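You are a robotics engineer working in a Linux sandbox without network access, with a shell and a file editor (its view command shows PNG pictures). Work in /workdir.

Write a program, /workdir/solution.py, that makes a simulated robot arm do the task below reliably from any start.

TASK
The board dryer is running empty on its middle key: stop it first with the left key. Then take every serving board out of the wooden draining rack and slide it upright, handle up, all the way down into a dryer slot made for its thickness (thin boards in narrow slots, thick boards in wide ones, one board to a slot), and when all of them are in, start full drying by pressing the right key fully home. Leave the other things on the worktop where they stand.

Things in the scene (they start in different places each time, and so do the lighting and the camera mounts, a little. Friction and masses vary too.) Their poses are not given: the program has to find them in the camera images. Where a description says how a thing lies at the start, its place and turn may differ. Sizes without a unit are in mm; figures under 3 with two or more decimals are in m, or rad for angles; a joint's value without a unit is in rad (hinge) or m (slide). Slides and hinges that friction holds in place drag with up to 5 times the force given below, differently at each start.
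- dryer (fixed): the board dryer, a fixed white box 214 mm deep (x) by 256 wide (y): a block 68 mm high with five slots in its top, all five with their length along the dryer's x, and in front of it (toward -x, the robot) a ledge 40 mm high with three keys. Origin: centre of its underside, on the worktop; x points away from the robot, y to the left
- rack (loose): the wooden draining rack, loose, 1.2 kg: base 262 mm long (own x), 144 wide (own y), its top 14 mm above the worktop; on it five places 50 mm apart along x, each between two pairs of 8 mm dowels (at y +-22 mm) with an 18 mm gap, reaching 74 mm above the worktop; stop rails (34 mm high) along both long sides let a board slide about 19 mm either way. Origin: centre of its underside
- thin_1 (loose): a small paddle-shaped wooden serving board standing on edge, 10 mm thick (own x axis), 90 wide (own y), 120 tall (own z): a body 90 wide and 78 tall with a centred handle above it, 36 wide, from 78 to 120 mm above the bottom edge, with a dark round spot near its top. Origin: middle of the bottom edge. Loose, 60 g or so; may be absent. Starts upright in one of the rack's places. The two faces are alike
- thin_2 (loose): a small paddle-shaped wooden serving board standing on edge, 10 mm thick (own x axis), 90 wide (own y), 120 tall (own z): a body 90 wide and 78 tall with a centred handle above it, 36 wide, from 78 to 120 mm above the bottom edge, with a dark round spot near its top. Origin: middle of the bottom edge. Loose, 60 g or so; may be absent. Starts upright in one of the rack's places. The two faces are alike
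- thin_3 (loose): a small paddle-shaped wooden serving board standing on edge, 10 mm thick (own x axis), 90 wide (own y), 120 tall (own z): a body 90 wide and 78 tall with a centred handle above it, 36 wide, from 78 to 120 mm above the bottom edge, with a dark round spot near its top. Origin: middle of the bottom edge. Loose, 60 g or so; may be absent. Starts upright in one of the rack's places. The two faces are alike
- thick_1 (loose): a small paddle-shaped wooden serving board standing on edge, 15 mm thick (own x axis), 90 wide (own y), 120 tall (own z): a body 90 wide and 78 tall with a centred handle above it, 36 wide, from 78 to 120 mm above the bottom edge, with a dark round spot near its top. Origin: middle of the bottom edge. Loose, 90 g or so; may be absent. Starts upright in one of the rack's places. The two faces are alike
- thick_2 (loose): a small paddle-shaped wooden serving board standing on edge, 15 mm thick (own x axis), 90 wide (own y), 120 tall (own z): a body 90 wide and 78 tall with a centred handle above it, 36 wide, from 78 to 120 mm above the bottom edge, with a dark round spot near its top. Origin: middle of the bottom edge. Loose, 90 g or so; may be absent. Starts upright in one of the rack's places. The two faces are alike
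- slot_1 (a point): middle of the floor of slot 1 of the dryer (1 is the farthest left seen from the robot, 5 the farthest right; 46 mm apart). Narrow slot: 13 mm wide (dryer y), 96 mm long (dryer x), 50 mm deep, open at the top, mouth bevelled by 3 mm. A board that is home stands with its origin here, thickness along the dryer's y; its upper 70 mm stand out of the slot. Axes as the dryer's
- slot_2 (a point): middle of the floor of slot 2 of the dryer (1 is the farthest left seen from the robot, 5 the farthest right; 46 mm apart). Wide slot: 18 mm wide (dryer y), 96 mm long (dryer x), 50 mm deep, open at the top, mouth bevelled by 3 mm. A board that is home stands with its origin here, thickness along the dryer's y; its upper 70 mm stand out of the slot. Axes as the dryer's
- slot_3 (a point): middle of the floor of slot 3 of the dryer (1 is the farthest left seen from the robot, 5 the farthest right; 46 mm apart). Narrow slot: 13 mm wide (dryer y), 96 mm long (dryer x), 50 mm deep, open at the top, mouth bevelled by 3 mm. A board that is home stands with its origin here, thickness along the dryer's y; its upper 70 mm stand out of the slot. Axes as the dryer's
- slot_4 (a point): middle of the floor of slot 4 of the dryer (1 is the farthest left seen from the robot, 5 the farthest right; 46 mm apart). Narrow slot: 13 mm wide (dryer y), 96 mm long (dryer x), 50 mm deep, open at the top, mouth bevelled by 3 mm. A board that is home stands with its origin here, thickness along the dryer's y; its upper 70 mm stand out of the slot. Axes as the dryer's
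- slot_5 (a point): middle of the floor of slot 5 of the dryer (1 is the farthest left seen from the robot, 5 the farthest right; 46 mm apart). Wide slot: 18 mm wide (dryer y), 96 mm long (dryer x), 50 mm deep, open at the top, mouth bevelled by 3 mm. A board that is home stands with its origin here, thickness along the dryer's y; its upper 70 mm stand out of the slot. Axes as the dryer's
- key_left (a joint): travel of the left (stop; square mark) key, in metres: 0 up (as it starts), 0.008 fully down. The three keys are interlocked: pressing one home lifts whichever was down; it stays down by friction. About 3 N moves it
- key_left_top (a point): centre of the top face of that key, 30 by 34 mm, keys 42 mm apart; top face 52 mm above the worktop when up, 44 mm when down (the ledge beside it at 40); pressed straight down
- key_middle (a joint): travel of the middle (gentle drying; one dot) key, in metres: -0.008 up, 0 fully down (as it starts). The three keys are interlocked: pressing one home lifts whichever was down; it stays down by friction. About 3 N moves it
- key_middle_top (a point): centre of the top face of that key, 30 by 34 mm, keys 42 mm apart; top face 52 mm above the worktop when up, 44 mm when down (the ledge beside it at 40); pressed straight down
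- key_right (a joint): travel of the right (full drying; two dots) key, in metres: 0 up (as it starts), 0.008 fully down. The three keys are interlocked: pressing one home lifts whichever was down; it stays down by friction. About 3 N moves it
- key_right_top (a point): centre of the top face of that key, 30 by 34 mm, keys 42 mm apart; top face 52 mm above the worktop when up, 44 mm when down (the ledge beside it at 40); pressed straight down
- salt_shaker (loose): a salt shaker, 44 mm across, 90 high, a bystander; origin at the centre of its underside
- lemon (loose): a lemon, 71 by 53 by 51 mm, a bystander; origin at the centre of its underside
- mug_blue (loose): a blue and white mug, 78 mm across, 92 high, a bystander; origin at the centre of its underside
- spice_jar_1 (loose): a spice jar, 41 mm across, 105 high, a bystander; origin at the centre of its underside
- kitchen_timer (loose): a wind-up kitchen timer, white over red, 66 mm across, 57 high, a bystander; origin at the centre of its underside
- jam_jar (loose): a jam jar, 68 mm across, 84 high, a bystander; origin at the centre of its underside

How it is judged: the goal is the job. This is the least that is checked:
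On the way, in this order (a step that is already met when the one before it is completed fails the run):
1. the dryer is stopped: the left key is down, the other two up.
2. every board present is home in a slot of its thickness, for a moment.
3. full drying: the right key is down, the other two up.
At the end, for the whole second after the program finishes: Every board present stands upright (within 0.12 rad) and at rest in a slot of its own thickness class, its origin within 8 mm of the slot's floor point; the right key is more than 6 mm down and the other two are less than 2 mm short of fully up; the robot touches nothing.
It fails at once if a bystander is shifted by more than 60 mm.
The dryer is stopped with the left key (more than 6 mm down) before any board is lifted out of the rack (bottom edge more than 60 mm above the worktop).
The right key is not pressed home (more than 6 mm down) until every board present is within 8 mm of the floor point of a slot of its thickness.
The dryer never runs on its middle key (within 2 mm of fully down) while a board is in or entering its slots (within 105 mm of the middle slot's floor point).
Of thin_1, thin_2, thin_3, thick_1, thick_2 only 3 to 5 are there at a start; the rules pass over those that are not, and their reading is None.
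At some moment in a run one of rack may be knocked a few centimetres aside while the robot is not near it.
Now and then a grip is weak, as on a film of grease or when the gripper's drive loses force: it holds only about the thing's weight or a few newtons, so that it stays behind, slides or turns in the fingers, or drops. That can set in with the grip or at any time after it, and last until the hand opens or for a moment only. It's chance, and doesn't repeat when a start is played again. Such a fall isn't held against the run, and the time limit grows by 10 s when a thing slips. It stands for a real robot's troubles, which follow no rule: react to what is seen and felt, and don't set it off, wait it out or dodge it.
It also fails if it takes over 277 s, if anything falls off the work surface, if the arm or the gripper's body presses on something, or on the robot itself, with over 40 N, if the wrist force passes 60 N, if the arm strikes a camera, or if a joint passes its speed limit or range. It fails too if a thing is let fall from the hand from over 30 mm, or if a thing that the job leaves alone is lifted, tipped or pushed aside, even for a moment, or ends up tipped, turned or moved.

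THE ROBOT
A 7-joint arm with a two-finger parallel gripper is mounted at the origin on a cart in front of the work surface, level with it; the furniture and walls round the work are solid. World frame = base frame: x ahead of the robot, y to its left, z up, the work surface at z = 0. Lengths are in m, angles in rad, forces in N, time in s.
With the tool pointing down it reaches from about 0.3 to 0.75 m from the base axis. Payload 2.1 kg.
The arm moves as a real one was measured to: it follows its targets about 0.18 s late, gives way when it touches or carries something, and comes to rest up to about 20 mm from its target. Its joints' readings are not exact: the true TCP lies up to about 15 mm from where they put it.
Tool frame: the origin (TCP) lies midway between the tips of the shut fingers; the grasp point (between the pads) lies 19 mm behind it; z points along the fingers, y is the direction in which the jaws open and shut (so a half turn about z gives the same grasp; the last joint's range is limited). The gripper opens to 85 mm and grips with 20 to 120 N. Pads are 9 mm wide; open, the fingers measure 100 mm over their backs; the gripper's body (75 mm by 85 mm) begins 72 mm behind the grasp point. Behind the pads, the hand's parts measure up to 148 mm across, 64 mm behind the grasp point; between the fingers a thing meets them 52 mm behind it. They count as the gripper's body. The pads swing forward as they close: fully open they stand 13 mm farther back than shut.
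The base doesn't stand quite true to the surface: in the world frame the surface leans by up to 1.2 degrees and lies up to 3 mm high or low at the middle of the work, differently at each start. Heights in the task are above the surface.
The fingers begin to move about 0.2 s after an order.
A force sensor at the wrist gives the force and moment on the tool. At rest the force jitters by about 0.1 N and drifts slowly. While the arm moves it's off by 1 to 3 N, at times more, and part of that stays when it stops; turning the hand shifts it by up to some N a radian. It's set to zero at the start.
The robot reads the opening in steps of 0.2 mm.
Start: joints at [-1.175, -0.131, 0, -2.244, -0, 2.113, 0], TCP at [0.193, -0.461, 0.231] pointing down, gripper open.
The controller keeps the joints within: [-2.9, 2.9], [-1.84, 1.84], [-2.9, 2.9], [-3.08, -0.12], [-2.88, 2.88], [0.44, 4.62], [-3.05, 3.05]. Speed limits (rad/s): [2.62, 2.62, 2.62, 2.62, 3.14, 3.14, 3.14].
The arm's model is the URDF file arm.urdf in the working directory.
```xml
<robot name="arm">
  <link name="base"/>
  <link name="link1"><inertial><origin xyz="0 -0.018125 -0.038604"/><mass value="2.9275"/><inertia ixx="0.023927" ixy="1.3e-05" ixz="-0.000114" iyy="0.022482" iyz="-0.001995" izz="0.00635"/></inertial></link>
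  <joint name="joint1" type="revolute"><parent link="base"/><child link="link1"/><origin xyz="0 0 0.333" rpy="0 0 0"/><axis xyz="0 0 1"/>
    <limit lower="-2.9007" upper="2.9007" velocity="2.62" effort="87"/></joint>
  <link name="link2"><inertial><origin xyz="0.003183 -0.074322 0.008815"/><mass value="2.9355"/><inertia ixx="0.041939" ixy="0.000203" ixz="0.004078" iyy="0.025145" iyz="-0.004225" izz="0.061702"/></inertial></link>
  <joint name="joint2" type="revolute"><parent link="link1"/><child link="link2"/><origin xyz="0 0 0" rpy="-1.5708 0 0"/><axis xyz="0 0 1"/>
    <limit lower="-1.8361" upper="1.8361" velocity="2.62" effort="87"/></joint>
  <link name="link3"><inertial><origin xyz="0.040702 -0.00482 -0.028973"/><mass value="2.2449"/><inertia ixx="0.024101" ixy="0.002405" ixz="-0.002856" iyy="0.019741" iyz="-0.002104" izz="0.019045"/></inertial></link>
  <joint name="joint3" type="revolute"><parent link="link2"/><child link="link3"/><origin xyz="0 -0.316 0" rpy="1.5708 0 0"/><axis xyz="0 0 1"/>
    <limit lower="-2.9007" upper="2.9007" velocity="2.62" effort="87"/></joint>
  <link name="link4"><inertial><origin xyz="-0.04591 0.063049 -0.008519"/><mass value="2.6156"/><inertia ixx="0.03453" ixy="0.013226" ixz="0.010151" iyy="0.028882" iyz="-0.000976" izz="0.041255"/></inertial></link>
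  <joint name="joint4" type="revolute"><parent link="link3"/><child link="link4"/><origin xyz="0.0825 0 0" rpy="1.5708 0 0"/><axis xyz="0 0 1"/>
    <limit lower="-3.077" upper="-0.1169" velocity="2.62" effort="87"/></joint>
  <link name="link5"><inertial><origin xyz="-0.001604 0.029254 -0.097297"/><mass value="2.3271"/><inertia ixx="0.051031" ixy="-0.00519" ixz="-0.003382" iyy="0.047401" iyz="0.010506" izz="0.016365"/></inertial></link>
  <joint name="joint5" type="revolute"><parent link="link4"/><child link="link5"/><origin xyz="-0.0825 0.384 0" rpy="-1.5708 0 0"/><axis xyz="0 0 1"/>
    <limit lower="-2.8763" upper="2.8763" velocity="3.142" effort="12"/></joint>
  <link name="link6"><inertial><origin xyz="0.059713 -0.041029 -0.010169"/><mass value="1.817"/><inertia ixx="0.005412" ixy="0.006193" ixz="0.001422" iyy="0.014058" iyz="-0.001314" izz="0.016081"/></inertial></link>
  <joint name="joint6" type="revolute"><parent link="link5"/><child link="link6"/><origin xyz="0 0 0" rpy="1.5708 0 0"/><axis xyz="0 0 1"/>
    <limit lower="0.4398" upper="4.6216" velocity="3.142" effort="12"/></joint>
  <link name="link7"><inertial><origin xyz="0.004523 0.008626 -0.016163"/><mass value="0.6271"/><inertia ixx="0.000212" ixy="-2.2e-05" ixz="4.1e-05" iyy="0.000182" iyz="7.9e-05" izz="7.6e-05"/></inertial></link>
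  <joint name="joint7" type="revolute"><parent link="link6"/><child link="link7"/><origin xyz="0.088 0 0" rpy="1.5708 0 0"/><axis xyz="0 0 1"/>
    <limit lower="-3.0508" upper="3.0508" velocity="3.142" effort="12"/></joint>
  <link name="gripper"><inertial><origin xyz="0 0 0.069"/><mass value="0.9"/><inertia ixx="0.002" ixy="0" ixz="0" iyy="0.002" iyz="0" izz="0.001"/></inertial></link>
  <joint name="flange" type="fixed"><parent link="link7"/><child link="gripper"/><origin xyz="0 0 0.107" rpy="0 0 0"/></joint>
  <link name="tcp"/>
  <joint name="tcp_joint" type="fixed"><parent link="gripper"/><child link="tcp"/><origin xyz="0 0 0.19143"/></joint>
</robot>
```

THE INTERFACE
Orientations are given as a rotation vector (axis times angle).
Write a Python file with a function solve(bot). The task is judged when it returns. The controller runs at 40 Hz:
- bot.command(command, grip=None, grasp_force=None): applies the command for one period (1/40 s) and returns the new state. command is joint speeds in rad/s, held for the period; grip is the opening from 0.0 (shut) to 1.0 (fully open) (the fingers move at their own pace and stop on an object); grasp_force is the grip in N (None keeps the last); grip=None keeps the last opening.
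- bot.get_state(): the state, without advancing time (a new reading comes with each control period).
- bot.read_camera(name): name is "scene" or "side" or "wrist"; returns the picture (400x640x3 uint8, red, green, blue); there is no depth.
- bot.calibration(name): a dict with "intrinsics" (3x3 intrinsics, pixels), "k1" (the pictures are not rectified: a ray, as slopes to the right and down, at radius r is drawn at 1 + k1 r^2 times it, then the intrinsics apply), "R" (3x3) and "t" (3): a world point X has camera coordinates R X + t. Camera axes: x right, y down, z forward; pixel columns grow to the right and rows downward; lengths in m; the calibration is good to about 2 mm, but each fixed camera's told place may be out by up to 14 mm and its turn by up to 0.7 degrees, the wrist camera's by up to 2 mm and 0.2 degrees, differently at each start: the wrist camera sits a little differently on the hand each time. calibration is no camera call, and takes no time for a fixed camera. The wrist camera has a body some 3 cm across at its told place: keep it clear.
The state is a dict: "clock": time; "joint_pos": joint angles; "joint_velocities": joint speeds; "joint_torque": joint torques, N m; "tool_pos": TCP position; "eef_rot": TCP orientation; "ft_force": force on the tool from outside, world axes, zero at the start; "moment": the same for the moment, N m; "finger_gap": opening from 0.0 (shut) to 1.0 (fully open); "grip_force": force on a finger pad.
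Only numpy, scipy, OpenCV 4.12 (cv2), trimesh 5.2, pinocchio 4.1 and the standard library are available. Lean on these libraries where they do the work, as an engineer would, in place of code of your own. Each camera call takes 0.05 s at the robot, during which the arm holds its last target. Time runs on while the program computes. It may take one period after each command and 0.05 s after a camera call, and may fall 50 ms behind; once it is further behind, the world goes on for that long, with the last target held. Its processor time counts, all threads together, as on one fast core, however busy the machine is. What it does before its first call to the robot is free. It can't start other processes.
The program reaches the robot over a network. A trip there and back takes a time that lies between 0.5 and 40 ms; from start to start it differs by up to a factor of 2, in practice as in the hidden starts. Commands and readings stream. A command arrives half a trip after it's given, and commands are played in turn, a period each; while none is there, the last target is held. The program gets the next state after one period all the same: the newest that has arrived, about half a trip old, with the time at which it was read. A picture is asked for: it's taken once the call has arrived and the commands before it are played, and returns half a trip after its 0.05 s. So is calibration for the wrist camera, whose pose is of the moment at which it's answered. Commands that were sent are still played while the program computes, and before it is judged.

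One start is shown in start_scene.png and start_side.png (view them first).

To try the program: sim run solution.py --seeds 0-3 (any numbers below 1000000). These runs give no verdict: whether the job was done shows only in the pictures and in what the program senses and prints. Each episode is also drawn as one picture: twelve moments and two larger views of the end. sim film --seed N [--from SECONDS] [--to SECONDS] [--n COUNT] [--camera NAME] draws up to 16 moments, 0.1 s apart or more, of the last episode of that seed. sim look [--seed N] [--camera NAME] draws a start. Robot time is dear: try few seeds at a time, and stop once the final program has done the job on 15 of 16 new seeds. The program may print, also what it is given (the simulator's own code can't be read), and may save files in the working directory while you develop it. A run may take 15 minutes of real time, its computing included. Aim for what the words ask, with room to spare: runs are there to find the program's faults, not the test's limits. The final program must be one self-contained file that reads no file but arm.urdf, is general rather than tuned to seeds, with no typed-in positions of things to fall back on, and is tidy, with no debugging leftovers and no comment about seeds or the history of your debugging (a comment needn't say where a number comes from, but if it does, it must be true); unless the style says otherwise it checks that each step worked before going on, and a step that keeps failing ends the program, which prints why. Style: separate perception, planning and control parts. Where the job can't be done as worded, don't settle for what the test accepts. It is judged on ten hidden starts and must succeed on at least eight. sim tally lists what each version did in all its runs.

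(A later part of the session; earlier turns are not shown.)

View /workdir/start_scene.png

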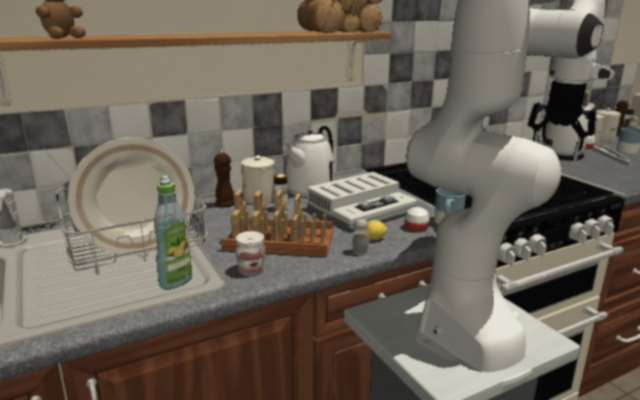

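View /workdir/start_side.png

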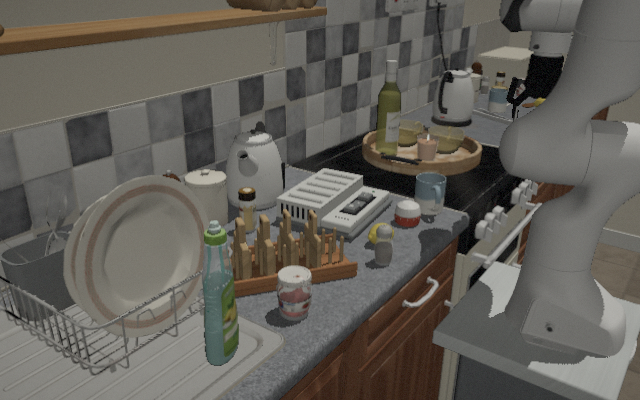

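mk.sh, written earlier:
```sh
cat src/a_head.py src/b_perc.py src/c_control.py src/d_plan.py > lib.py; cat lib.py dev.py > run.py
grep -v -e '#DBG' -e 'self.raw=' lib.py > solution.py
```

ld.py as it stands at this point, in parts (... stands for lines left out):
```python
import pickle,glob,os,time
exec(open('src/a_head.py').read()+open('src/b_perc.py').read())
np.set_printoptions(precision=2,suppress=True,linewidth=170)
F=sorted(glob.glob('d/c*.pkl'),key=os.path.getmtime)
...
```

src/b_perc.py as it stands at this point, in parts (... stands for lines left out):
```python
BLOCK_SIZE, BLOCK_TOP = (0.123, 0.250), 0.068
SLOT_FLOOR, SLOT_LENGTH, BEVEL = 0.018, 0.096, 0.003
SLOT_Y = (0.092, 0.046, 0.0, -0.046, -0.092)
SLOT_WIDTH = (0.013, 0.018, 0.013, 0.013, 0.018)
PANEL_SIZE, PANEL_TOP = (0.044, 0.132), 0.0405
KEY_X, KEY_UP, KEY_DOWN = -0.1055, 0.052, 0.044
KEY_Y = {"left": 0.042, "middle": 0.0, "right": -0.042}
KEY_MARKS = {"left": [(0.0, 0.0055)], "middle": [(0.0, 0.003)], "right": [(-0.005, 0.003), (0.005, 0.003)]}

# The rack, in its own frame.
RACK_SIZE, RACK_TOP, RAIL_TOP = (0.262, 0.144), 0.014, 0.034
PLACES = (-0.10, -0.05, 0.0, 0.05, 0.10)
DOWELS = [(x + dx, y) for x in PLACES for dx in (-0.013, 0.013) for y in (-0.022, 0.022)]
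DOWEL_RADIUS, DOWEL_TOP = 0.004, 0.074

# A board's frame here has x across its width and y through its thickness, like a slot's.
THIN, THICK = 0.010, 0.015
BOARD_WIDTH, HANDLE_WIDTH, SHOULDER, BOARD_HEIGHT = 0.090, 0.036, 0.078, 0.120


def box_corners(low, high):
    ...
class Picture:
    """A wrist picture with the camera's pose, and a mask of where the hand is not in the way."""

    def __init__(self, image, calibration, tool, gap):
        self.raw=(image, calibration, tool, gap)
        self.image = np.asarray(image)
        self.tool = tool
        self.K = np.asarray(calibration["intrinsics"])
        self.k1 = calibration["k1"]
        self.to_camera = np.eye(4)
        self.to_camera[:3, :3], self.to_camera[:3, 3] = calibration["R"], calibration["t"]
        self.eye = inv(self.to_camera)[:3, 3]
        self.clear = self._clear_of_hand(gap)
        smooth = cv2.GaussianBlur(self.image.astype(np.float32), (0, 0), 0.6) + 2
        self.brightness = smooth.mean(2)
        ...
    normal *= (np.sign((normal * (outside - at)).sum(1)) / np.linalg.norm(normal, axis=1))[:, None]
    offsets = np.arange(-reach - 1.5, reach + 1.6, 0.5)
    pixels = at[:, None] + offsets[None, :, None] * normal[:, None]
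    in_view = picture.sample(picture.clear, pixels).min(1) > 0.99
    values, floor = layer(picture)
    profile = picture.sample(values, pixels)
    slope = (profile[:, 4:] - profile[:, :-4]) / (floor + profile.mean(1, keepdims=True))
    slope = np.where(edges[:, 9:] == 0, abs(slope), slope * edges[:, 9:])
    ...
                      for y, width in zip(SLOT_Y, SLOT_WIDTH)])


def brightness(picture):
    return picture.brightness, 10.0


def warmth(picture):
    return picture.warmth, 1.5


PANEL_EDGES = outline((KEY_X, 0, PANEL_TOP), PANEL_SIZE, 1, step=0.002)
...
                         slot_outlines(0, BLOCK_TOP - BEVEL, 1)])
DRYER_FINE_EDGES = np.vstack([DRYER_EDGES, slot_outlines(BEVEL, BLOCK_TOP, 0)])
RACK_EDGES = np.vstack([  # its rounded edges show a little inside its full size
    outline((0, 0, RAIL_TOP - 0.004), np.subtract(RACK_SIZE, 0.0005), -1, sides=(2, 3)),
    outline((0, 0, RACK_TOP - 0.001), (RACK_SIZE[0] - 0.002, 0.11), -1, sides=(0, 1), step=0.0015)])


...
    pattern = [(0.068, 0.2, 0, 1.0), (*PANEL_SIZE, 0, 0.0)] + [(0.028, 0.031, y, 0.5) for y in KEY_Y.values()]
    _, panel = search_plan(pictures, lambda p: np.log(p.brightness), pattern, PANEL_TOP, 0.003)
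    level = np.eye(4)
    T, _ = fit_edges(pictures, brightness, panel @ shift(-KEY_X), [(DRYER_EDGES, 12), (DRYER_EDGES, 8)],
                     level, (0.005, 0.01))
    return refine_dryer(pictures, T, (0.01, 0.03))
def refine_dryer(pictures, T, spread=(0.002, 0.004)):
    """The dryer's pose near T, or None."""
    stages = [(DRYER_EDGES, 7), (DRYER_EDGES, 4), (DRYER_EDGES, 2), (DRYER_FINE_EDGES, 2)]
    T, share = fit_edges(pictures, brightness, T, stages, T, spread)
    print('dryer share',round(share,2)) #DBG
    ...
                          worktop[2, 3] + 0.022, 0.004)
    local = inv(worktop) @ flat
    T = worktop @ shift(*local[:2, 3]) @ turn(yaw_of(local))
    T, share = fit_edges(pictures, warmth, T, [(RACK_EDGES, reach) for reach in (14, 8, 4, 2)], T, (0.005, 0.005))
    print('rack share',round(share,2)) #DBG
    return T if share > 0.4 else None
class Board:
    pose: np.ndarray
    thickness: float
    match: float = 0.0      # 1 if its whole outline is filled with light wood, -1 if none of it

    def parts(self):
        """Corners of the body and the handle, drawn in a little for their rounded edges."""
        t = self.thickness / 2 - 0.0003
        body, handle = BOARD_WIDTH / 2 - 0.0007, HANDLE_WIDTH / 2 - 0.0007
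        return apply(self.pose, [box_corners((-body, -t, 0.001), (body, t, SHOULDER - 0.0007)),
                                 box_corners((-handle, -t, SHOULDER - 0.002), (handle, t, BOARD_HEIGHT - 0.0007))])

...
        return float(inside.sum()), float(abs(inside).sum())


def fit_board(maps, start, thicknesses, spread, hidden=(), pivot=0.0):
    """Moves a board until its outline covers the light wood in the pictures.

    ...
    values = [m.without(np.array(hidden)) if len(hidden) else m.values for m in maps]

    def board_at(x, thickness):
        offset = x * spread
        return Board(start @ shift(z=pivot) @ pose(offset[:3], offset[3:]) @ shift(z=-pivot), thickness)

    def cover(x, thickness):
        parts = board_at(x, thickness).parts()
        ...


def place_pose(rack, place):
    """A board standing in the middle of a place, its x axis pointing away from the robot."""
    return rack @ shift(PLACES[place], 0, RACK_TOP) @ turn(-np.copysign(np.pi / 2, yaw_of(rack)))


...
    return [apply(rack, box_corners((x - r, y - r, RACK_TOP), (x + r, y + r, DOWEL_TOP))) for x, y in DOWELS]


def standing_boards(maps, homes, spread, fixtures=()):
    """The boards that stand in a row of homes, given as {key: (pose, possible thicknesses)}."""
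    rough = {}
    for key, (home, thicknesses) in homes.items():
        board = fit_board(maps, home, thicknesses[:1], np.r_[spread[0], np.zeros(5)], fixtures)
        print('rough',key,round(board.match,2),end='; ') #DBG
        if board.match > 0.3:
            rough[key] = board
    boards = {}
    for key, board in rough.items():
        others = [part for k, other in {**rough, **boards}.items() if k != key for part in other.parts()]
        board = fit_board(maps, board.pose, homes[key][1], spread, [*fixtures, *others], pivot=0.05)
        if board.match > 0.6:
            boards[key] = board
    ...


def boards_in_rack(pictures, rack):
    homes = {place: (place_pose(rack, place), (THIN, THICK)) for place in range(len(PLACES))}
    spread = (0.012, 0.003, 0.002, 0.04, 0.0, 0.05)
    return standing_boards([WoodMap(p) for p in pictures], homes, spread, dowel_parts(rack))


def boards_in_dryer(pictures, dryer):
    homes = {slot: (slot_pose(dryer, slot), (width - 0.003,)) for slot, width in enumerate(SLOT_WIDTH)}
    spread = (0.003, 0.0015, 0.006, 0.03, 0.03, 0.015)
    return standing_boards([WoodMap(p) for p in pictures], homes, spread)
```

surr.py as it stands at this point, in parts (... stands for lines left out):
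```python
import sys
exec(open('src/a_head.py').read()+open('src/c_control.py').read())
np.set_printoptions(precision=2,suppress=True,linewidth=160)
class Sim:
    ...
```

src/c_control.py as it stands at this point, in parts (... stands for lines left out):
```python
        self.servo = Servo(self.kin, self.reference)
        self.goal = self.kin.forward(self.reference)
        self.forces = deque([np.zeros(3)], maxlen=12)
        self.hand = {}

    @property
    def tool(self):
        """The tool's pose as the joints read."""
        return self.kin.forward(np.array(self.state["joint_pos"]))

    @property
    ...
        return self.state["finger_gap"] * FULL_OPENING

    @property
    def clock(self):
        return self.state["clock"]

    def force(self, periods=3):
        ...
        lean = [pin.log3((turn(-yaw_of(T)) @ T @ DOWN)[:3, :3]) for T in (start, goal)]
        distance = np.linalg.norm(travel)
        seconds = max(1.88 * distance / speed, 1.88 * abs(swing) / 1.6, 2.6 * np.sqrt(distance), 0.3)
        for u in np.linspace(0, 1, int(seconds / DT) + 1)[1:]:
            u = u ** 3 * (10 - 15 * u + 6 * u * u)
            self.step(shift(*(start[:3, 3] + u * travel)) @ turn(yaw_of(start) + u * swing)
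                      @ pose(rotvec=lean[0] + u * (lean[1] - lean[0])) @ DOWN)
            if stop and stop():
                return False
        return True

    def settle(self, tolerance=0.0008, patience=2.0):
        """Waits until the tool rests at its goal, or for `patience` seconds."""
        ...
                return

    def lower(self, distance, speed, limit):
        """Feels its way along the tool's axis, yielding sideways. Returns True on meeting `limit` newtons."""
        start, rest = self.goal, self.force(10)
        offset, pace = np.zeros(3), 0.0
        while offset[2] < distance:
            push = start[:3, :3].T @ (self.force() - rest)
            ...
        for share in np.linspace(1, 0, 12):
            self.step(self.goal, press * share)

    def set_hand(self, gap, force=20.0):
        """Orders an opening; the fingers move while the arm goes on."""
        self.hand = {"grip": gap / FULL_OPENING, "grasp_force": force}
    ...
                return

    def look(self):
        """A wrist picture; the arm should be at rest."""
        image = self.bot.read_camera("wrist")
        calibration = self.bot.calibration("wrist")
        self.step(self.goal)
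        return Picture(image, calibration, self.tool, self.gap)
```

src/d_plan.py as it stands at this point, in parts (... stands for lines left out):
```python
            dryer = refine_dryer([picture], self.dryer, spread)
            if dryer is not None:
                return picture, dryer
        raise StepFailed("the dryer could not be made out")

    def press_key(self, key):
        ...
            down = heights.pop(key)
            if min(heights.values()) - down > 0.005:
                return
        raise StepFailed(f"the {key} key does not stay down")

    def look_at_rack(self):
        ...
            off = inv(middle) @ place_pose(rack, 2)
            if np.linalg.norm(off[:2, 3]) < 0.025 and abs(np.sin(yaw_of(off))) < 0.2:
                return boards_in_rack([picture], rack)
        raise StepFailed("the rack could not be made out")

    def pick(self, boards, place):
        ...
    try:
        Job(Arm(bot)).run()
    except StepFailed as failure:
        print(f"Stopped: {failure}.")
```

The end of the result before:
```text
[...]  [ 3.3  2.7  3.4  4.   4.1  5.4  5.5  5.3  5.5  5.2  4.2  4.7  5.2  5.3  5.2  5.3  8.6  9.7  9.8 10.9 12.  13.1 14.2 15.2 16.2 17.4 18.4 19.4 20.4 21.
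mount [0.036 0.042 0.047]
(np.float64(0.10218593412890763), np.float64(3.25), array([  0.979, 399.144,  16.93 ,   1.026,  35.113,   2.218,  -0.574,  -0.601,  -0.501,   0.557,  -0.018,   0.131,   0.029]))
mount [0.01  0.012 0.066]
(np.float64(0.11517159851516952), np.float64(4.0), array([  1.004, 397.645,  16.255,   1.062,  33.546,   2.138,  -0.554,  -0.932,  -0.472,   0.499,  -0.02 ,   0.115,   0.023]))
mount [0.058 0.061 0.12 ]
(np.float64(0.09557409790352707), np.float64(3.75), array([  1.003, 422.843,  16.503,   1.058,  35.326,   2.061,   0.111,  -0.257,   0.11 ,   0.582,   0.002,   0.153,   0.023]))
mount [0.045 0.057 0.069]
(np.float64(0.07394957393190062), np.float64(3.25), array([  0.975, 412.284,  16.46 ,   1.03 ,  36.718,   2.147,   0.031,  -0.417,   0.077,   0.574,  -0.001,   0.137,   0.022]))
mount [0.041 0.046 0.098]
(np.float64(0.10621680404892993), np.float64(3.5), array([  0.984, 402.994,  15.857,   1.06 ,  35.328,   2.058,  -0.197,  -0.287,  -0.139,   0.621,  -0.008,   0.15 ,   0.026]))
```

```bash
cd /workdir; python - <<'E'
s=open('src/b_perc.py').read()
def rep(a,b):
    global s
    assert a in s,a
    s=s.replace(a,b)
rep(s[s.index('# The rack, in'):s.index('# A board\'s frame')],'''# The rack, in a frame under its middle whose y axis runs along the row of places, as the dryer's does.
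RACK_SIZE, RACK_TOP, RAIL_TOP = (0.144, 0.262), 0.014, 0.034
PLACE_Y = (0.10, 0.05, 0.0, -0.05, -0.10)
DOWELS = [(x, y + dy) for y in PLACE_Y for dy in (-0.013, 0.013) for x in (-0.022, 0.022)]
DOWEL_RADIUS, DOWEL_TOP = 0.004, 0.074

''')
rep("SLOT_WIDTH = (0.013, 0.018, 0.013, 0.013, 0.018)\n","SLOT_WIDTH = (0.013, 0.018, 0.013, 0.013, 0.018)\n")
rep("THIN, THICK = 0.010, 0.015\n","THIN, THICK = 0.010, 0.015\nSLOT_TAKES = (THIN, THICK, THIN, THIN, THICK)\n")
rep('''    def __init__(self, image, calibration, tool, gap):
        self.raw=(image, calibration, tool, gap)
''','''    def __init__(self, image, camera, tool, gap):
        self.raw=(image, camera, tool, gap)
''')
rep('''        self.K = np.asarray(calibration["intrinsics"])
        self.k1 = calibration["k1"]
        self.to_camera = np.eye(4)
        self.to_camera[:3, :3], self.to_camera[:3, 3] = calibration["R"], calibration["t"]
        self.eye = inv(self.to_camera)[:3, 3]
''','''        self.K, self.k1, from_tool = camera
        self.to_camera = from_tool @ inv(tool)
''')
rep('''    in_view = picture.sample(picture.clear, pixels).min(1) > 0.99
    values, floor = layer(picture)
''','''    values, floor, usable = layer(picture)
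    in_view = picture.sample(usable, pixels).min(1) > 0.99
''')
rep('''def brightness(picture):
    return picture.brightness, 10.0


def warmth(picture):
    return picture.warmth, 1.5
''','''def dryer_layer(picture):
    """What shows the dryer's edges: values, a floor for judging contrast, and where to look."""
    no_wood = cv2.erode((picture.warmth < 0.4).astype(np.float32), np.ones((3, 3), np.uint8))
    return picture.brightness, 10.0, picture.clear * no_wood


def rack_layer(picture):
    return picture.warmth, 1.5, picture.clear

''')
s=s.replace("pictures, brightness,","pictures, dryer_layer,").replace("pictures, warmth,","pictures, rack_layer,")
rep("-1, sides=(2, 3)),","-1, sides=(0, 1)),")
rep("(RACK_SIZE[0] - 0.002, 0.11), -1, sides=(0, 1)","(0.11, RACK_SIZE[1] - 0.002), -1, sides=(2, 3)")
rep('''    """A board standing in the middle of a place, its x axis pointing away from the robot."""
    return rack @ shift(PLACES[place], 0, RACK_TOP) @ turn(-np.copysign(np.pi / 2, yaw_of(rack)))''','''    return rack @ shift(0, PLACE_Y[place], RACK_TOP)''')
rep("len(PLACES)","len(PLACE_Y)")
rep('''    match: float = 0.0      # 1 if its whole outline is filled with light wood, -1 if none of it
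''','''    sunk: float = 0.0       # how much of its height is out of sight in a slot
    match: float = 0.0      # 1 if light wood fills its whole outline, -1 if none of it
''')
rep("(-body, -t, 0.001)","(-body, -t, self.sunk + 0.001)")
rep("hidden=(), pivot=0.0):","hidden=(), pivot=0.1, sunk=0.0):")
rep("@ shift(z=-pivot), thickness)","@ shift(z=-pivot), thickness, sunk)")
rep('''        offset = x * spread
        return Board(start @ shift(z=pivot) @ pose(offset[:3], offset[3:]) @ shift(z=-pivot), thickness, sunk)''','''        offset = x * spread
        return Board(start @ shift(z=pivot) @ pose(offset[:3], offset[3:]) @ shift(z=-pivot), thickness,
                     np.clip(sunk - offset[2], 0, sunk))''')
rep("spread, fixtures=()):","spread, fixtures=(), sunk=0.0):")
rep("np.zeros(5)], fixtures)","np.zeros(5)], fixtures, sunk=sunk)")
rep("*others], pivot=0.05)","*others], 0.05, sunk)")
rep("        print('rough',key,round(board.match,2),end='; ') #DBG\n","")
rep("(width - 0.003,)) for slot, width in enumerate(SLOT_WIDTH)}","(thickness,)) for slot, thickness in enumerate(SLOT_TAKES)}")
rep("for p in pictures], homes, spread)\n","for p in pictures], homes, spread, sunk=BLOCK_TOP - SLOT_FLOOR)\n")
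open('src/b_perc.py','w').write(s)

s=open('src/c_control.py').read()
rep("LAG = 4 ","LAG = 5 ")
rep('''        self.hand = {}
''','''        self.hand = {}
        told = bot.calibration("wrist")
        to_camera = shift(*told["t"])
        to_camera[:3, :3] = told["R"]
        self.camera = (np.asarray(told["intrinsics"]), told["k1"], to_camera @ self.goal)
''')
rep('''        """A wrist picture; the arm should be at rest."""
        image = self.bot.read_camera("wrist")
        calibration = self.bot.calibration("wrist")
''','''        """A wrist picture. To place anything but a held board by it, the arm must be at rest."""
        image = self.bot.read_camera("wrist")
''')
rep("Picture(image, calibration,","Picture(image, self.camera,")
rep('''        for u in np.linspace(0, 1, int(seconds / DT) + 1)[1:]:
            u = u ** 3 * (10 - 15 * u + 6 * u * u)
''','''        phase, rate, stopping = 0.0, 1.0, False
        while phase < 1 and rate > 0:
            phase = min(1.0, phase + rate * DT / seconds)
            u = phase ** 3 * (10 - 15 * phase + 6 * phase ** 2)
''')
rep('''            if stop and stop():
                return False
        return True
''','''            stopping = stopping or bool(stop and stop())
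            rate -= 0.125 * stopping
        return not stopping
''')
rep('''        """Feels its way along the tool's axis, yielding sideways. Returns True on meeting `limit` newtons."""
        start, rest = self.goal, self.force(10)''','''        """Feels its way along the tool's axis, yielding sideways, until it meets `limit` newtons.

        Returns whether it did; it then stops pushing.
        """
        start, rest = self.goal, self.force(10)''')
a=s.index("        offset, pace = np.zeros(3)");b=s.index("    def set_hand(")
s=s[:a]+'''        offset, pace, lingering = np.zeros(3), 0.0, 0
        while lingering < 2 * Servo.LAG:
            push = start[:3, :3].T @ (self.force() - rest)
            if -push[2] > limit or np.linalg.norm(push[:2]) > 3 * limit:
                self.stop_pushing()
                return True
            pace = min(speed, pace + 0.15 * DT, np.sqrt(0.2 * (distance - offset[2])) + 0.003)
            offset[:2] += 0.003 * DT * (push[:2] - np.clip(push[:2], -2, 2))
            offset[2] = min(distance, offset[2] + pace * DT)
            lingering += offset[2] == distance
            self.step(start @ shift(*offset))
        return False

    def stop_pushing(self):
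        """Takes the goal back along the tool's axis to where the tool is."""
        self.move(self.goal @ shift(z=min(0.0, (inv(self.goal) @ self.tool)[2, 3])))

    def bear_down(self, rest, limit):
        """Presses harder and harder until the wrist feels `limit` newtons over `rest`, then eases off."""
        press = 0.0
        while press < 1.6 * limit and (self.force() - rest)[2] < limit:
            press += 10.0 * DT
            self.step(self.goal, press)
        for share in np.linspace(1, 0, 12):
            self.step(self.goal, press * share)

'''+s[b:]
rep('''    @property
    def clock(self):''','''    @property
    def squeeze(self):
        return self.state["grip_force"]

    @property
    def clock(self):''')
open('src/c_control.py','w').write(s)
E
cat > src/d_plan.py <<'E'

# ======================================================================================
# Planning
# ======================================================================================

SEARCH_VIEWS = [(0.52, -0.15, 0.34), (0.52, 0.15, 0.34), (0.45, 0.0, 0.36), (0.58, 0.0, 0.34)]
GRIP = shift(z=0.081) @ DOWN        # the tool in the frame of a board that it holds by the handle
APPROACH_GAP, GRIP_FORCE = 0.036, 60.0
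TRAVEL_HEIGHT, CARRY_HEIGHT = 0.18, 0.245       # of the fingertips, without and with a board
SLOT_DEPTH = BLOCK_TOP - SLOT_FLOOR
ATTEMPTS = 3


def backed_off(tool, distance):
    return tool @ shift(z=-distance)


@dataclass
class Load:
    """A board in the hand."""
    thickness: float
    gripped: np.ndarray     # its pose in the tool frame when it was gripped
    now: np.ndarray         # and when it was last seen
    place: int              # where in the rack it came from

    def has_slipped(self):
        slip = inv(self.gripped) @ self.now
        return abs(slip[2, 3]) > 0.012 or abs(slip[0, 3]) > 0.008


class Job:
    def __init__(self, arm):
        self.arm = arm
        self.dryer = None
        self.rack = None
        self.seated = set()

    def run(self):
        self.survey()
        self.press_key("left")
        total = self.move_boards()
        self.press_key("right")
        print(f"Done: {total} boards are in the dryer and full drying is on.")

    def move_boards(self):
        total, failures = 0, 0
        while True:
            boards = self.look_at_rack()
            if len(boards) + len(self.seated) < total:
                self.check_dryer()
                boards = self.look_at_rack()
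            total = max(total, len(boards) + len(self.seated))
            if len(boards) + len(self.seated) < total:
                raise StepFailed("a board has fallen and stands neither in the rack nor in a slot")
            if not boards:
                return total
            before = len(self.seated)
            load = self.pick(boards, min(boards, key=lambda place: boards[place].pose[1, 3]))
            if load is not None:
                self.deliver(load)
                self.check_dryer()
            failures = 0 if len(self.seated) > before else failures + 1
            if failures > ATTEMPTS:
                raise StepFailed("a board could not be brought from the rack into its slot")

    # ---- getting about and looking ----

    def travel(self, goal, height=TRAVEL_HEIGHT, speed=0.4):
        """Goes to a tool pose, keeping the fingertips at least `height` up while it moves across."""
        arm = self.arm
        height += 0.0 if self.dryer is None else self.dryer[2, 3]
        if arm.goal[2, 3] < height - 0.008:
            arm.move(backed_off(arm.goal, height - arm.goal[2, 3]), speed)
        if goal[2, 3] < height - 0.008:
            arm.move(backed_off(goal, height - goal[2, 3]), speed)
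        arm.move(goal, speed)

    def view(self, goal, height=TRAVEL_HEIGHT):
        self.travel(goal, height)
        self.arm.settle(0.004)
        return self.arm.look()

    def survey(self):
        """Looks over the worktop until the dryer and the rack are both found."""
        pictures = []
        for spot in SEARCH_VIEWS:
            pictures.append(self.view(shift(*spot) @ DOWN))
            if self.dryer is None:
                self.dryer = find_dryer(pictures[-1:])
            if self.dryer is not None and len(pictures) > 1:
                for picture in reversed(pictures):
                    self.rack = find_rack([picture], self.dryer)
                    if self.rack is not None:
                        return
        raise StepFailed(f"the {'dryer' if self.dryer is None else 'rack'} was not found")

    def look_at_dryer(self, x, y, z, spread=(0.002, 0.004)):
        """A picture from a spot in the dryer's frame, and the dryer's pose as it shows there."""
        for dx in (0.0, -0.02, 0.02):
            picture = self.view(self.dryer @ shift(x + dx, y, z) @ DOWN)
            dryer = refine_dryer([picture], self.dryer, spread)
            if dryer is not None:
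                return picture, dryer
        raise StepFailed("the dryer could not be made out")

    def locate_rack(self, height):
        """Brings the rack's pose up to date, as it may have been knocked; returns the picture used."""
        for _ in range(ATTEMPTS + 1):
            before = self.rack
            picture = self.view(before @ shift(0.035, 0, height) @ DOWN, min(height, self.arm.goal[2, 3]))
            rack = find_rack([picture], self.dryer)
            if rack is None:
                self.survey()
                continue
            self.rack = rack if rack[:3, 0] @ before[:3, 0] > 0 else rack @ turn(np.pi)
            moved = inv(before) @ self.rack
            if np.linalg.norm(moved[:2, 3]) < 0.025 and abs(yaw_of(moved)) < 0.2:
                return picture
        raise StepFailed("the rack could not be made out")

    def look_at_rack(self):
        """The boards that stand in the rack, by place."""
        self.arm.set_hand(FULL_OPENING)
        self.travel(self.arm.goal @ shift(z=min(0.0, self.arm.goal[2, 3] - TRAVEL_HEIGHT)), 0.0)
        picture = self.locate_rack(0.235)
        boards = boards_in_rack([picture], self.rack)
        for k,b in boards.items(): print('  rack',k,b.thickness,round(b.match,2),six(inv(place_pose(self.rack,k))@b.pose)) #DBG
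        return boards

    def check_dryer(self):
        """Notes which slots have a board home in them, pushing down any that stands high."""
        self.arm.set_hand(FULL_OPENING)
        for _ in range(ATTEMPTS):
            picture, dryer = self.look_at_dryer(0.01, 0.02, 0.2)
            boards = boards_in_dryer([picture], dryer)
            for k,b in boards.items(): print('  slot',k,round(b.match,2),six(inv(slot_pose(dryer,k))@b.pose)) #DBG
            high = [slot for slot, board in boards.items()
                    if (inv(slot_pose(dryer, slot)) @ board.pose)[2, 3] > 0.006]
            if not high:
                self.seated = set(boards)
                return
            print('!! high',high) #DBG
            self.press_on(boards[high[0]].pose @ shift(z=BOARD_HEIGHT) @ DOWN, 0.03, 10.0)
        raise StepFailed("a board does not go all the way down into its slot")

    # ---- the keys ----

    def press_on(self, top, stroke, force):
        """Presses with the shut fingertips from the tool pose `top`, up to `stroke` deep."""
        arm = self.arm
        arm.set_hand(0.0, 40.0)
        self.travel(backed_off(top, 0.014))
        arm.settle(0.0015)
        rest = arm.force(10)
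        arm.lower(0.014 + stroke, 0.02, 3.0)
        arm.bear_down(rest, force)
        print('press',six(inv(top)@arm.tool)) #DBG
        arm.move(backed_off(top, 0.02))
        arm.move(backed_off(top, max(0.03, TRAVEL_HEIGHT - top[2, 3])))
        arm.set_hand(FULL_OPENING)

    def press_key(self, key):
        for force in (20.0, 26.0, 32.0):
            _, self.dryer = self.look_at_dryer(-0.01, 0, 0.18, (0.002, 0.004) if self.seated else (0.01, 0.03))
            self.press_on(self.dryer @ shift(KEY_X, KEY_Y[key], KEY_UP) @ DOWN, KEY_UP - KEY_DOWN, force)
            heights = key_heights(*self.look_at_dryer(-0.05, 0.18, 0.21))
            print(heights) #DBG
            down = heights.pop(key)
            if down < (KEY_UP + KEY_DOWN) / 2 < min(heights.values()):
                return
            print('!! key') #DBG
        raise StepFailed(f"the {key} key does not stay down")

    # ---- the boards ----

    def holding(self):
        return THIN - 0.004 < self.arm.gap < THICK + 0.003

    def holding_firmly(self):
        return self.holding() and self.arm.squeeze > 0.6 * GRIP_FORCE

    def see_load(self, load, picture):
        """Notes how the board now sits in the hand; False if it is gone."""
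        if not self.holding():
            print('!! gone') #DBG
            return False
        board = fit_board([WoodMap(picture)], picture.tool @ load.now, [load.thickness],
                          (0, 0.0007, 0.005, 0, 0.04, 0))
        load.now = inv(picture.tool) @ board.pose
        print('in hand',round(board.match,2),six(inv(load.gripped)@load.now),round(self.arm.squeeze),'' if self.holding_firmly() and not load.has_slipped() else '!! weak') #DBG
        return True

    def let_go(self, thickness):
        self.arm.set_hand(thickness + 0.016)
        self.arm.wait_for_hand()
        self.arm.move(backed_off(self.arm.goal, max(0.01, TRAVEL_HEIGHT - self.arm.goal[2, 3])), 0.2)

    def pick(self, boards, place):
        """Lifts a board clear of the rack. Returns the load, or None if it is to be tried again."""
        arm, board, home = self.arm, boards[place], place_pose(self.rack, place)
        hidden = dowel_parts(self.rack) + [part for k in boards if k != place for part in boards[k].parts()]

        def grip_pose():
            return home @ shift(*(apply(inv(home) @ board.pose, (0, 0, 0.1)) - (0, 0, 0.1))) @ GRIP

        arm.set_hand(APPROACH_GAP)
        picture = self.view(backed_off(grip_pose(), 0.055), 0.15)
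        board = fit_board([WoodMap(picture)], board.pose, [board.thickness], (0.002, 0.002, 0, 0.02, 0, 0.02), hidden)
        print('near',round(board.match,2),six(inv(home)@board.pose@shift(z=.1))) #DBG
        if board.match < 0.75:
            print('!! near') #DBG
            return None
        grip = grip_pose()
        arm.move(backed_off(grip, 0.05))
        arm.settle(0.0015)
        if arm.lower(0.05, 0.06, 5.0):
            print('!! blocked',six(inv(grip)@arm.tool)) #DBG
            arm.move(backed_off(grip, 0.06))
            return None
        arm.set_hand(0.0, GRIP_FORCE)
        arm.wait_for_hand()
        thickness = THIN if arm.gap < (THIN + THICK) / 2 - 0.0007 else THICK
        if thickness!=board.thickness: print('!! thickness',thickness,arm.gap) #DBG
        if not self.holding_firmly():
            print('!! weak at grip',arm.gap,arm.squeeze) #DBG
            self.let_go(THICK)
            return None
        picture = arm.look()
        held = fit_board([WoodMap(picture)], picture.tool @ inv(GRIP), [thickness], (0.004, 0.002, 0.002, 0, 0, 0))
        in_hand = inv(picture.tool) @ held.pose
        print('gripped',round(held.match,2),six(GRIP@in_hand)) #DBG
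        load = Load(thickness, in_hand, in_hand, place)

        stood, start = held.pose, arm.goal
        lifted = arm.move(backed_off(start, CARRY_HEIGHT + self.dryer[2, 3] - start[2, 3]), 0.2,
                          lambda: not self.holding_firmly())
        if not self.see_load(load, arm.look()):
            self.let_go(THICK)
            return None
        if not lifted or load.has_slipped():
            self.set_down(load, stood)
            return None
        return load

    def set_down(self, load, spot):
        """Lowers the board to a spot in the rack straight below, and lets go."""
        print('!! set down') #DBG
        arm = self.arm
        goal = spot @ inv(load.now)
        height = np.clip((inv(goal) @ arm.goal)[2, 3], -(DOWEL_TOP - RACK_TOP + 0.015), 0.0)
        if arm.move(goal @ shift(z=height), 0.2, lambda: not self.holding()):
            arm.settle(0.002, 0.7)
            if self.holding():
                arm.lower(0.004 - height, 0.05, 4.0)
        print('set down',six(inv(goal)@arm.tool)) #DBG
        self.let_go(load.thickness)

    def put_back(self, load):
        """Returns a board to its place in the rack, to grip it anew."""
        self.travel(backed_off(self.arm.goal, max(0.0, CARRY_HEIGHT - self.arm.goal[2, 3])), 0.0)
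        picture = self.locate_rack(CARRY_HEIGHT)
        if self.see_load(load, picture):
            spot = place_pose(self.rack, load.place)
            self.arm.move(spot @ shift(z=CARRY_HEIGHT - 0.095) @ inv(load.now))
            self.set_down(load, spot)

    def deliver(self, load):
        """Takes a board to a free slot of its thickness and slides it in."""
        arm = self.arm
        free = [slot for slot, takes in enumerate(SLOT_TAKES) if takes == load.thickness and slot not in self.seated]
        if not free:
            self.put_back(load)
            raise StepFailed("no slot of a board's thickness is free")
        slot = max(free)
        floor = slot_pose(self.dryer, slot)
        arm.move(floor @ shift(z=CARRY_HEIGHT - 0.099) @ inv(load.now), 0.35)
        if not self.see_load(load, arm.look()):
            return
        for _ in range(ATTEMPTS):
            arm.move(floor @ shift(z=SLOT_DEPTH + 0.018) @ inv(load.now), 0.2)
            arm.settle(0.003)
            picture = arm.look()
            if not self.see_load(load, picture):
                return
            dryer = refine_dryer([picture], self.dryer)
            if dryer is None:
                continue
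            floor = slot_pose(dryer, slot)
            arm.move(floor @ shift(z=SLOT_DEPTH + 0.012) @ inv(load.now))
            arm.settle()
            if not self.holding():
                return
            hit = arm.lower(SLOT_DEPTH + 0.018, 0.035, 4.0)
            still_held = self.see_load(load, arm.look())
            print('insert',slot,hit,six(inv(floor)@arm.tool@load.now)) #DBG
            if not still_held or (inv(floor) @ arm.tool @ load.now)[2, 3] < 0.02:
                self.let_go(load.thickness)
                return
            print('!! jam') #DBG
            arm.move(backed_off(arm.goal, 0.03), 0.1)
        self.put_back(load)


def solve(bot):
    try:
        Job(Arm(bot)).run()
    except StepFailed as failure:
        print(f"Stopped: {failure}.")
E
sh mk.sh; sim run run.py --seeds 9-12; cat $(ls -t d/r*.txt | head -1)
```

```text
seed 9: ran (78.22 s, 1.78 s of it while the program computed)
  peaks (forces smoothed over 0.04 s; joint_speed as a share of its limit): {'wrist_N': 21.47, 'joint_speed': 0.5}
  printed:
    d/r6154327
    64.0 #27 !! jam
    76.6 #33 Stopped: a board has fallen and stands neither in the rack nor in a slot.
seed 10: ran (105.66 s, 1.68 s of it while the program computed)
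  peaks (forces smoothed over 0.04 s; joint_speed as a share of its limit): {'wrist_N': 21.6, 'joint_speed': 0.65}
  printed:
    d/r6200703
    104.2 #39 Done: 4 boards are in the dryer and full drying is on.
seed 11: ran (96.2 s, 1.68 s of it while the program computed)
  peaks (forces smoothed over 0.04 s; joint_speed as a share of its limit): {'wrist_N': 21.52, 'joint_speed': 0.67}
  printed:
    d/r6185310
    23.4 #7 in hand 0.97 [ 1.52  0.01  0.24 -0.   -0.87  0.  ] 3 !! weak
    23.4 #7 !! set down
    94.8 #35 Done: 3 boards are in the dryer and full drying is on.
seed 12: ran (132.0 s, 2.4 s of it while the program computed)
  peaks (forces smoothed over 0.04 s; joint_speed as a share of its limit): {'wrist_N': 21.28, 'joint_speed': 0.43}
  printed:
    d/r6241960
    77.9 #31 in hand 0.98 [ 0.55 -0.22  0.05  0.   -0.31  0.  ] 17 !! weak
    77.9 #31 !! set down
    130.5 #50 Done: 5 boards are in the dryer and full drying is on.
seed 9 drawn, picture: /workdir/pics/film_19_9.png
seed 10 drawn, picture: /workdir/pics/film_19_10.png
seed 11 drawn, picture: /workdir/pics/film_19_11.png
seed 12 drawn, picture: /workdir/pics/film_19_12.png
4 run
2.4 #0 dryer share 0.73
4.8 #1 rack share 0.8
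6.7 #2 dryer share 0.89
14.2 #2 press [-0.72  0.1   6.1   0.09 -0.15  0.11]
17.0 #3 dryer share 0.87
17.0 #3 {'left': np.float64(0.04525), 'middle': np.float64(0.052000000000000005), 'right': np.float64(0.053250000000000006)}
19.5 #4 rack share 0.65
19.5 #4   rack 0 0.01 0.96 [-13.07   1.43  -0.55   0.7    0.    -0.29]
19.5 #4   rack 1 0.015 0.97 [-13.46   0.95  -0.44   0.46  -0.     0.  ]
19.5 #4   rack 2 0.015 0.98 [-12.84   0.75  -0.32   0.16   0.    -0.06]
19.5 #4   rack 3 0.01 0.94 [ 6.05  0.46  0.63 -1.06 -0.01 -0.57]
19.5 #4   rack 4 0.01 0.94 [-11.26   0.4    0.39  -0.34  -0.    -0.52]
21.6 #5 near 0.92 [-10.91   0.85 100.39  -0.31   0.    -0.16]
24.1 #6 gripped 0.92 [-0.51  0.37 -3.3   0.    0.    0.  ]
25.6 #7 in hand 0.98 [ 1.4  -0.21 -3.39 -0.   -0.8   0.  ] 59 
27.3 #8 in hand 0.94 [ 1.94 -0.19 -3.67  0.   -1.11  0.  ] 59 
28.5 #9 in hand 0.96 [ 1.86 -0.14 -3.93  0.   -1.06  0.  ] 59 
28.5 #9 dryer share 0.87
31.9 #10 in hand 0.98 [ 3.24 -0.19 -4.9   0.   -1.84  0.  ] 59 
31.9 #10 insert 3 True [ 1.14  0.06 -3.81 -0.05 -0.9  -0.04]
34.5 #11 dryer share 0.91
34.5 #11   slot 3 0.93 [-1.05  1.61 -5.44  1.11  0.53 -0.32]
37.6 #12 rack share 0.86
37.6 #12   rack 0 0.01 0.96 [-13.05   0.9    0.43   1.1    0.    -0.47]
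37.6 #12   rack 1 0.015 0.97 [-13.32   0.34   0.09   0.54  -0.     0.23]
37.6 #12   rack 2 0.015 0.98 [-12.72   0.44   0.81   0.34  -0.     0.52]
37.6 #12   rack 3 0.01 0.97 [ 6.24 -0.79 -0.01 -0.33 -0.   -0.29]
39.1 #13 near 0.98 [-13.62  -0.17 100.8    0.1   -0.     0.29]
41.7 #14 gripped 0.97 [-2.55  0.24  0.02  0.    0.   -0.  ]
43.2 #15 in hand 0.97 [ 2.5   0.23 -0.37  0.   -1.43 -0.  ] 59 
45.3 #16 in hand 0.93 [ 3.3  -0.06 -1.01  0.   -1.88 -0.  ] 59 
46.9 #17 in hand 0.94 [ 3.38 -0.07 -1.12  0.   -1.92 -0.  ] 59 
46.9 #17 dryer share 0.87
50.3 #18 in hand 0.96 [ 3.55  0.09 -1.69  0.   -2.01 -0.  ] 59 
50.3 #18 insert 4 True [-0.79  0.14  1.85 -0.05 -0.23  0.02]
53.2 #19 dryer share 0.93
53.2 #19   slot 3 0.93 [-1.32  1.71 -4.87  1.06  0.58 -0.33]
53.2 #19   slot 4 0.94 [-1.78  2.07 -5.09  1.79  1.33 -0.49]
55.9 #20 rack share 0.86
55.9 #20   rack 0 0.01 0.96 [-12.69   0.78   0.36   1.05   0.    -0.44]
55.9 #20   rack 1 0.015 0.97 [-13.05   0.38   0.34   0.55  -0.     0.31]
55.9 #20   rack 3 0.01 0.97 [ 6.19 -0.62  0.32 -0.34 -0.   -0.36]
57.4 #21 near 0.94 [  5.15   0.19 100.32  -0.    -0.    -0.06]
60.3 #22 gripped 0.96 [-2.39  0.35  0.03  0.    0.    0.  ]
61.8 #23 in hand 0.96 [ 3.2   0.   -0.31 -0.   -1.83  0.  ] 59 
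63.6 #24 in hand 0.92 [ 3.99 -0.12 -0.94 -0.   -2.28  0.  ] 59 
65.1 #25 in hand 0.93 [ 3.79 -0.01 -1.1  -0.   -2.16 -0.  ] 59 
65.1 #25 dryer share 0.91
68.2 #26 in hand 0.95 [ 4.25 -0.11 -0.96 -0.   -2.42 -0.  ] 59 
68.2 #26 insert 2 True [-0.73 -0.03  2.68 -0.04 -0.41  0.01]
70.8 #27 dryer share 0.94
70.8 #27   slot 2 0.94 [-2.46  1.57 -0.85  0.57  0.24 -0.39]
70.8 #27   slot 3 0.93 [-1.29  1.72 -4.37  1.01  0.4  -0.39]
70.8 #27   slot 4 0.94 [-1.47  2.17 -4.63  1.85  0.93 -0.47]
73.5 #28 rack share 0.86
73.5 #28   rack 0 0.01 0.96 [-12.96   0.98   0.29   1.15   0.    -0.46]
73.5 #28   rack 1 0.015 0.97 [-12.91   0.23   0.28   0.52  -0.     0.39]
75.1 #29 near 0.98 [-13.48   0.16 100.28   0.97  -0.     0.26]
77.6 #30 gripped 0.98 [-2.66  0.44  0.56  0.    0.   -0.  ]
77.9 #31 in hand 0.98 [ 0.55 -0.22  0.05  0.   -0.31  0.  ] 17 !! weak
77.9 #31 !! set down
78.9 #31 set down [-0.34 -0.01  2.13 -0.1  -0.03  0.07]
82.6 #32 rack share 0.85
82.6 #32   rack 0 0.01 0.96 [-13.08   0.83   0.19   1.07   0.    -0.44]
82.6 #32   rack 1 0.015 0.97 [-13.24  -0.35   0.28   0.42  -0.     0.21]
84.0 #33 near 0.98 [-13.53  -0.24 100.28   0.29  -0.     0.63]
86.9 #34 gripped 0.98 [-2.73  0.23  0.57 -0.    0.    0.  ]
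88.5 #35 in hand 0.97 [ 2.08  0.02 -0.89  0.   -1.19  0.  ] 58 
90.2 #36 in hand 0.94 [ 2.98 -0.06 -1.44  0.   -1.7   0.  ] 58 
91.8 #37 in hand 0.95 [ 2.65 -0.02 -1.23  0.   -1.52  0.  ] 58 
91.8 #37 dryer share 0.95
95.0 #38 in hand 0.96 [ 2.97 -0.07 -1.54 -0.   -1.69  0.  ] 59 
95.0 #38 insert 1 True [-0.22 -0.05  0.59 -0.03 -0.33  0.  ]
97.5 #39 dryer share 0.93
97.5 #39   slot 1 0.95 [-3.34 -1.59  1.77 -0.33  1.26  0.41]
97.5 #39   slot 2 0.94 [-2.94  1.81 -2.2   0.85  0.71 -0.23]
97.5 #39   slot 3 0.93 [-1.54  1.6  -5.7   1.18  0.74 -0.37]
97.5 #39   slot 4 0.94 [-1.55  2.17 -4.3   1.7   0.91 -0.37]
100.2 #40 rack share 0.85
100.2 #40   rack 0 0.01 0.96 [-12.92   0.77   0.01   1.03   0.01  -0.66]
101.6 #41 near 0.97 [-13.11   0.02 100.01   0.82  -0.01   0.28]
104.4 #42 gripped 0.99 [-1.96  0.36 -0.5  -0.    0.   -0.  ]
106.0 #43 in hand 0.98 [ 1.23 -0.01 -0.18 -0.   -0.7   0.  ] 58 
107.7 #44 in hand 0.94 [ 2.15 -0.05 -0.19 -0.   -1.23  0.  ] 58 
109.3 #45 in hand 0.96 [ 2.15 -0.05 -0.19 -0.   -1.23  0.  ] 58 
109.3 #45 dryer share 0.96
112.5 #46 in hand 0.97 [ 2.67 -0.12 -0.98 -0.   -1.52  0.  ] 59 
112.5 #46 insert 0 True [ 0.28 -0.33 -0.39 -0.03 -0.44 -0.01]
115.2 #47 dryer share 0.91
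115.2 #47   slot 0 0.95 [-2.7  -1.18 -7.91 -1.02  1.75  0.36]
115.2 #47   slot 1 0.95 [-3.71 -1.48  2.18 -0.33  1.29  0.35]
115.2 #47   slot 2 0.94 [-2.82  1.56 -1.78  0.63  0.56 -0.46]
115.2 #47   slot 3 0.93 [-1.81  1.77 -4.32  1.03  0.72 -0.29]
115.2 #47   slot 4 0.94 [-1.52  1.89 -5.4   1.85  1.03 -0.44]
118.0 #48 rack share 0.94
120.4 #49 dryer share 0.96
127.5 #49 press [-3.29 -1.06  6.69  0.29 -0.61  0.07]
130.5 #50 dryer share 0.97
130.5 #50 {'left': np.float64(0.053500000000000006), 'middle': np.float64(0.052250000000000005), 'right': np.float64(0.0465)}
130.5 #50 Done: 5 boards are in the dryer and full drying is on.
```

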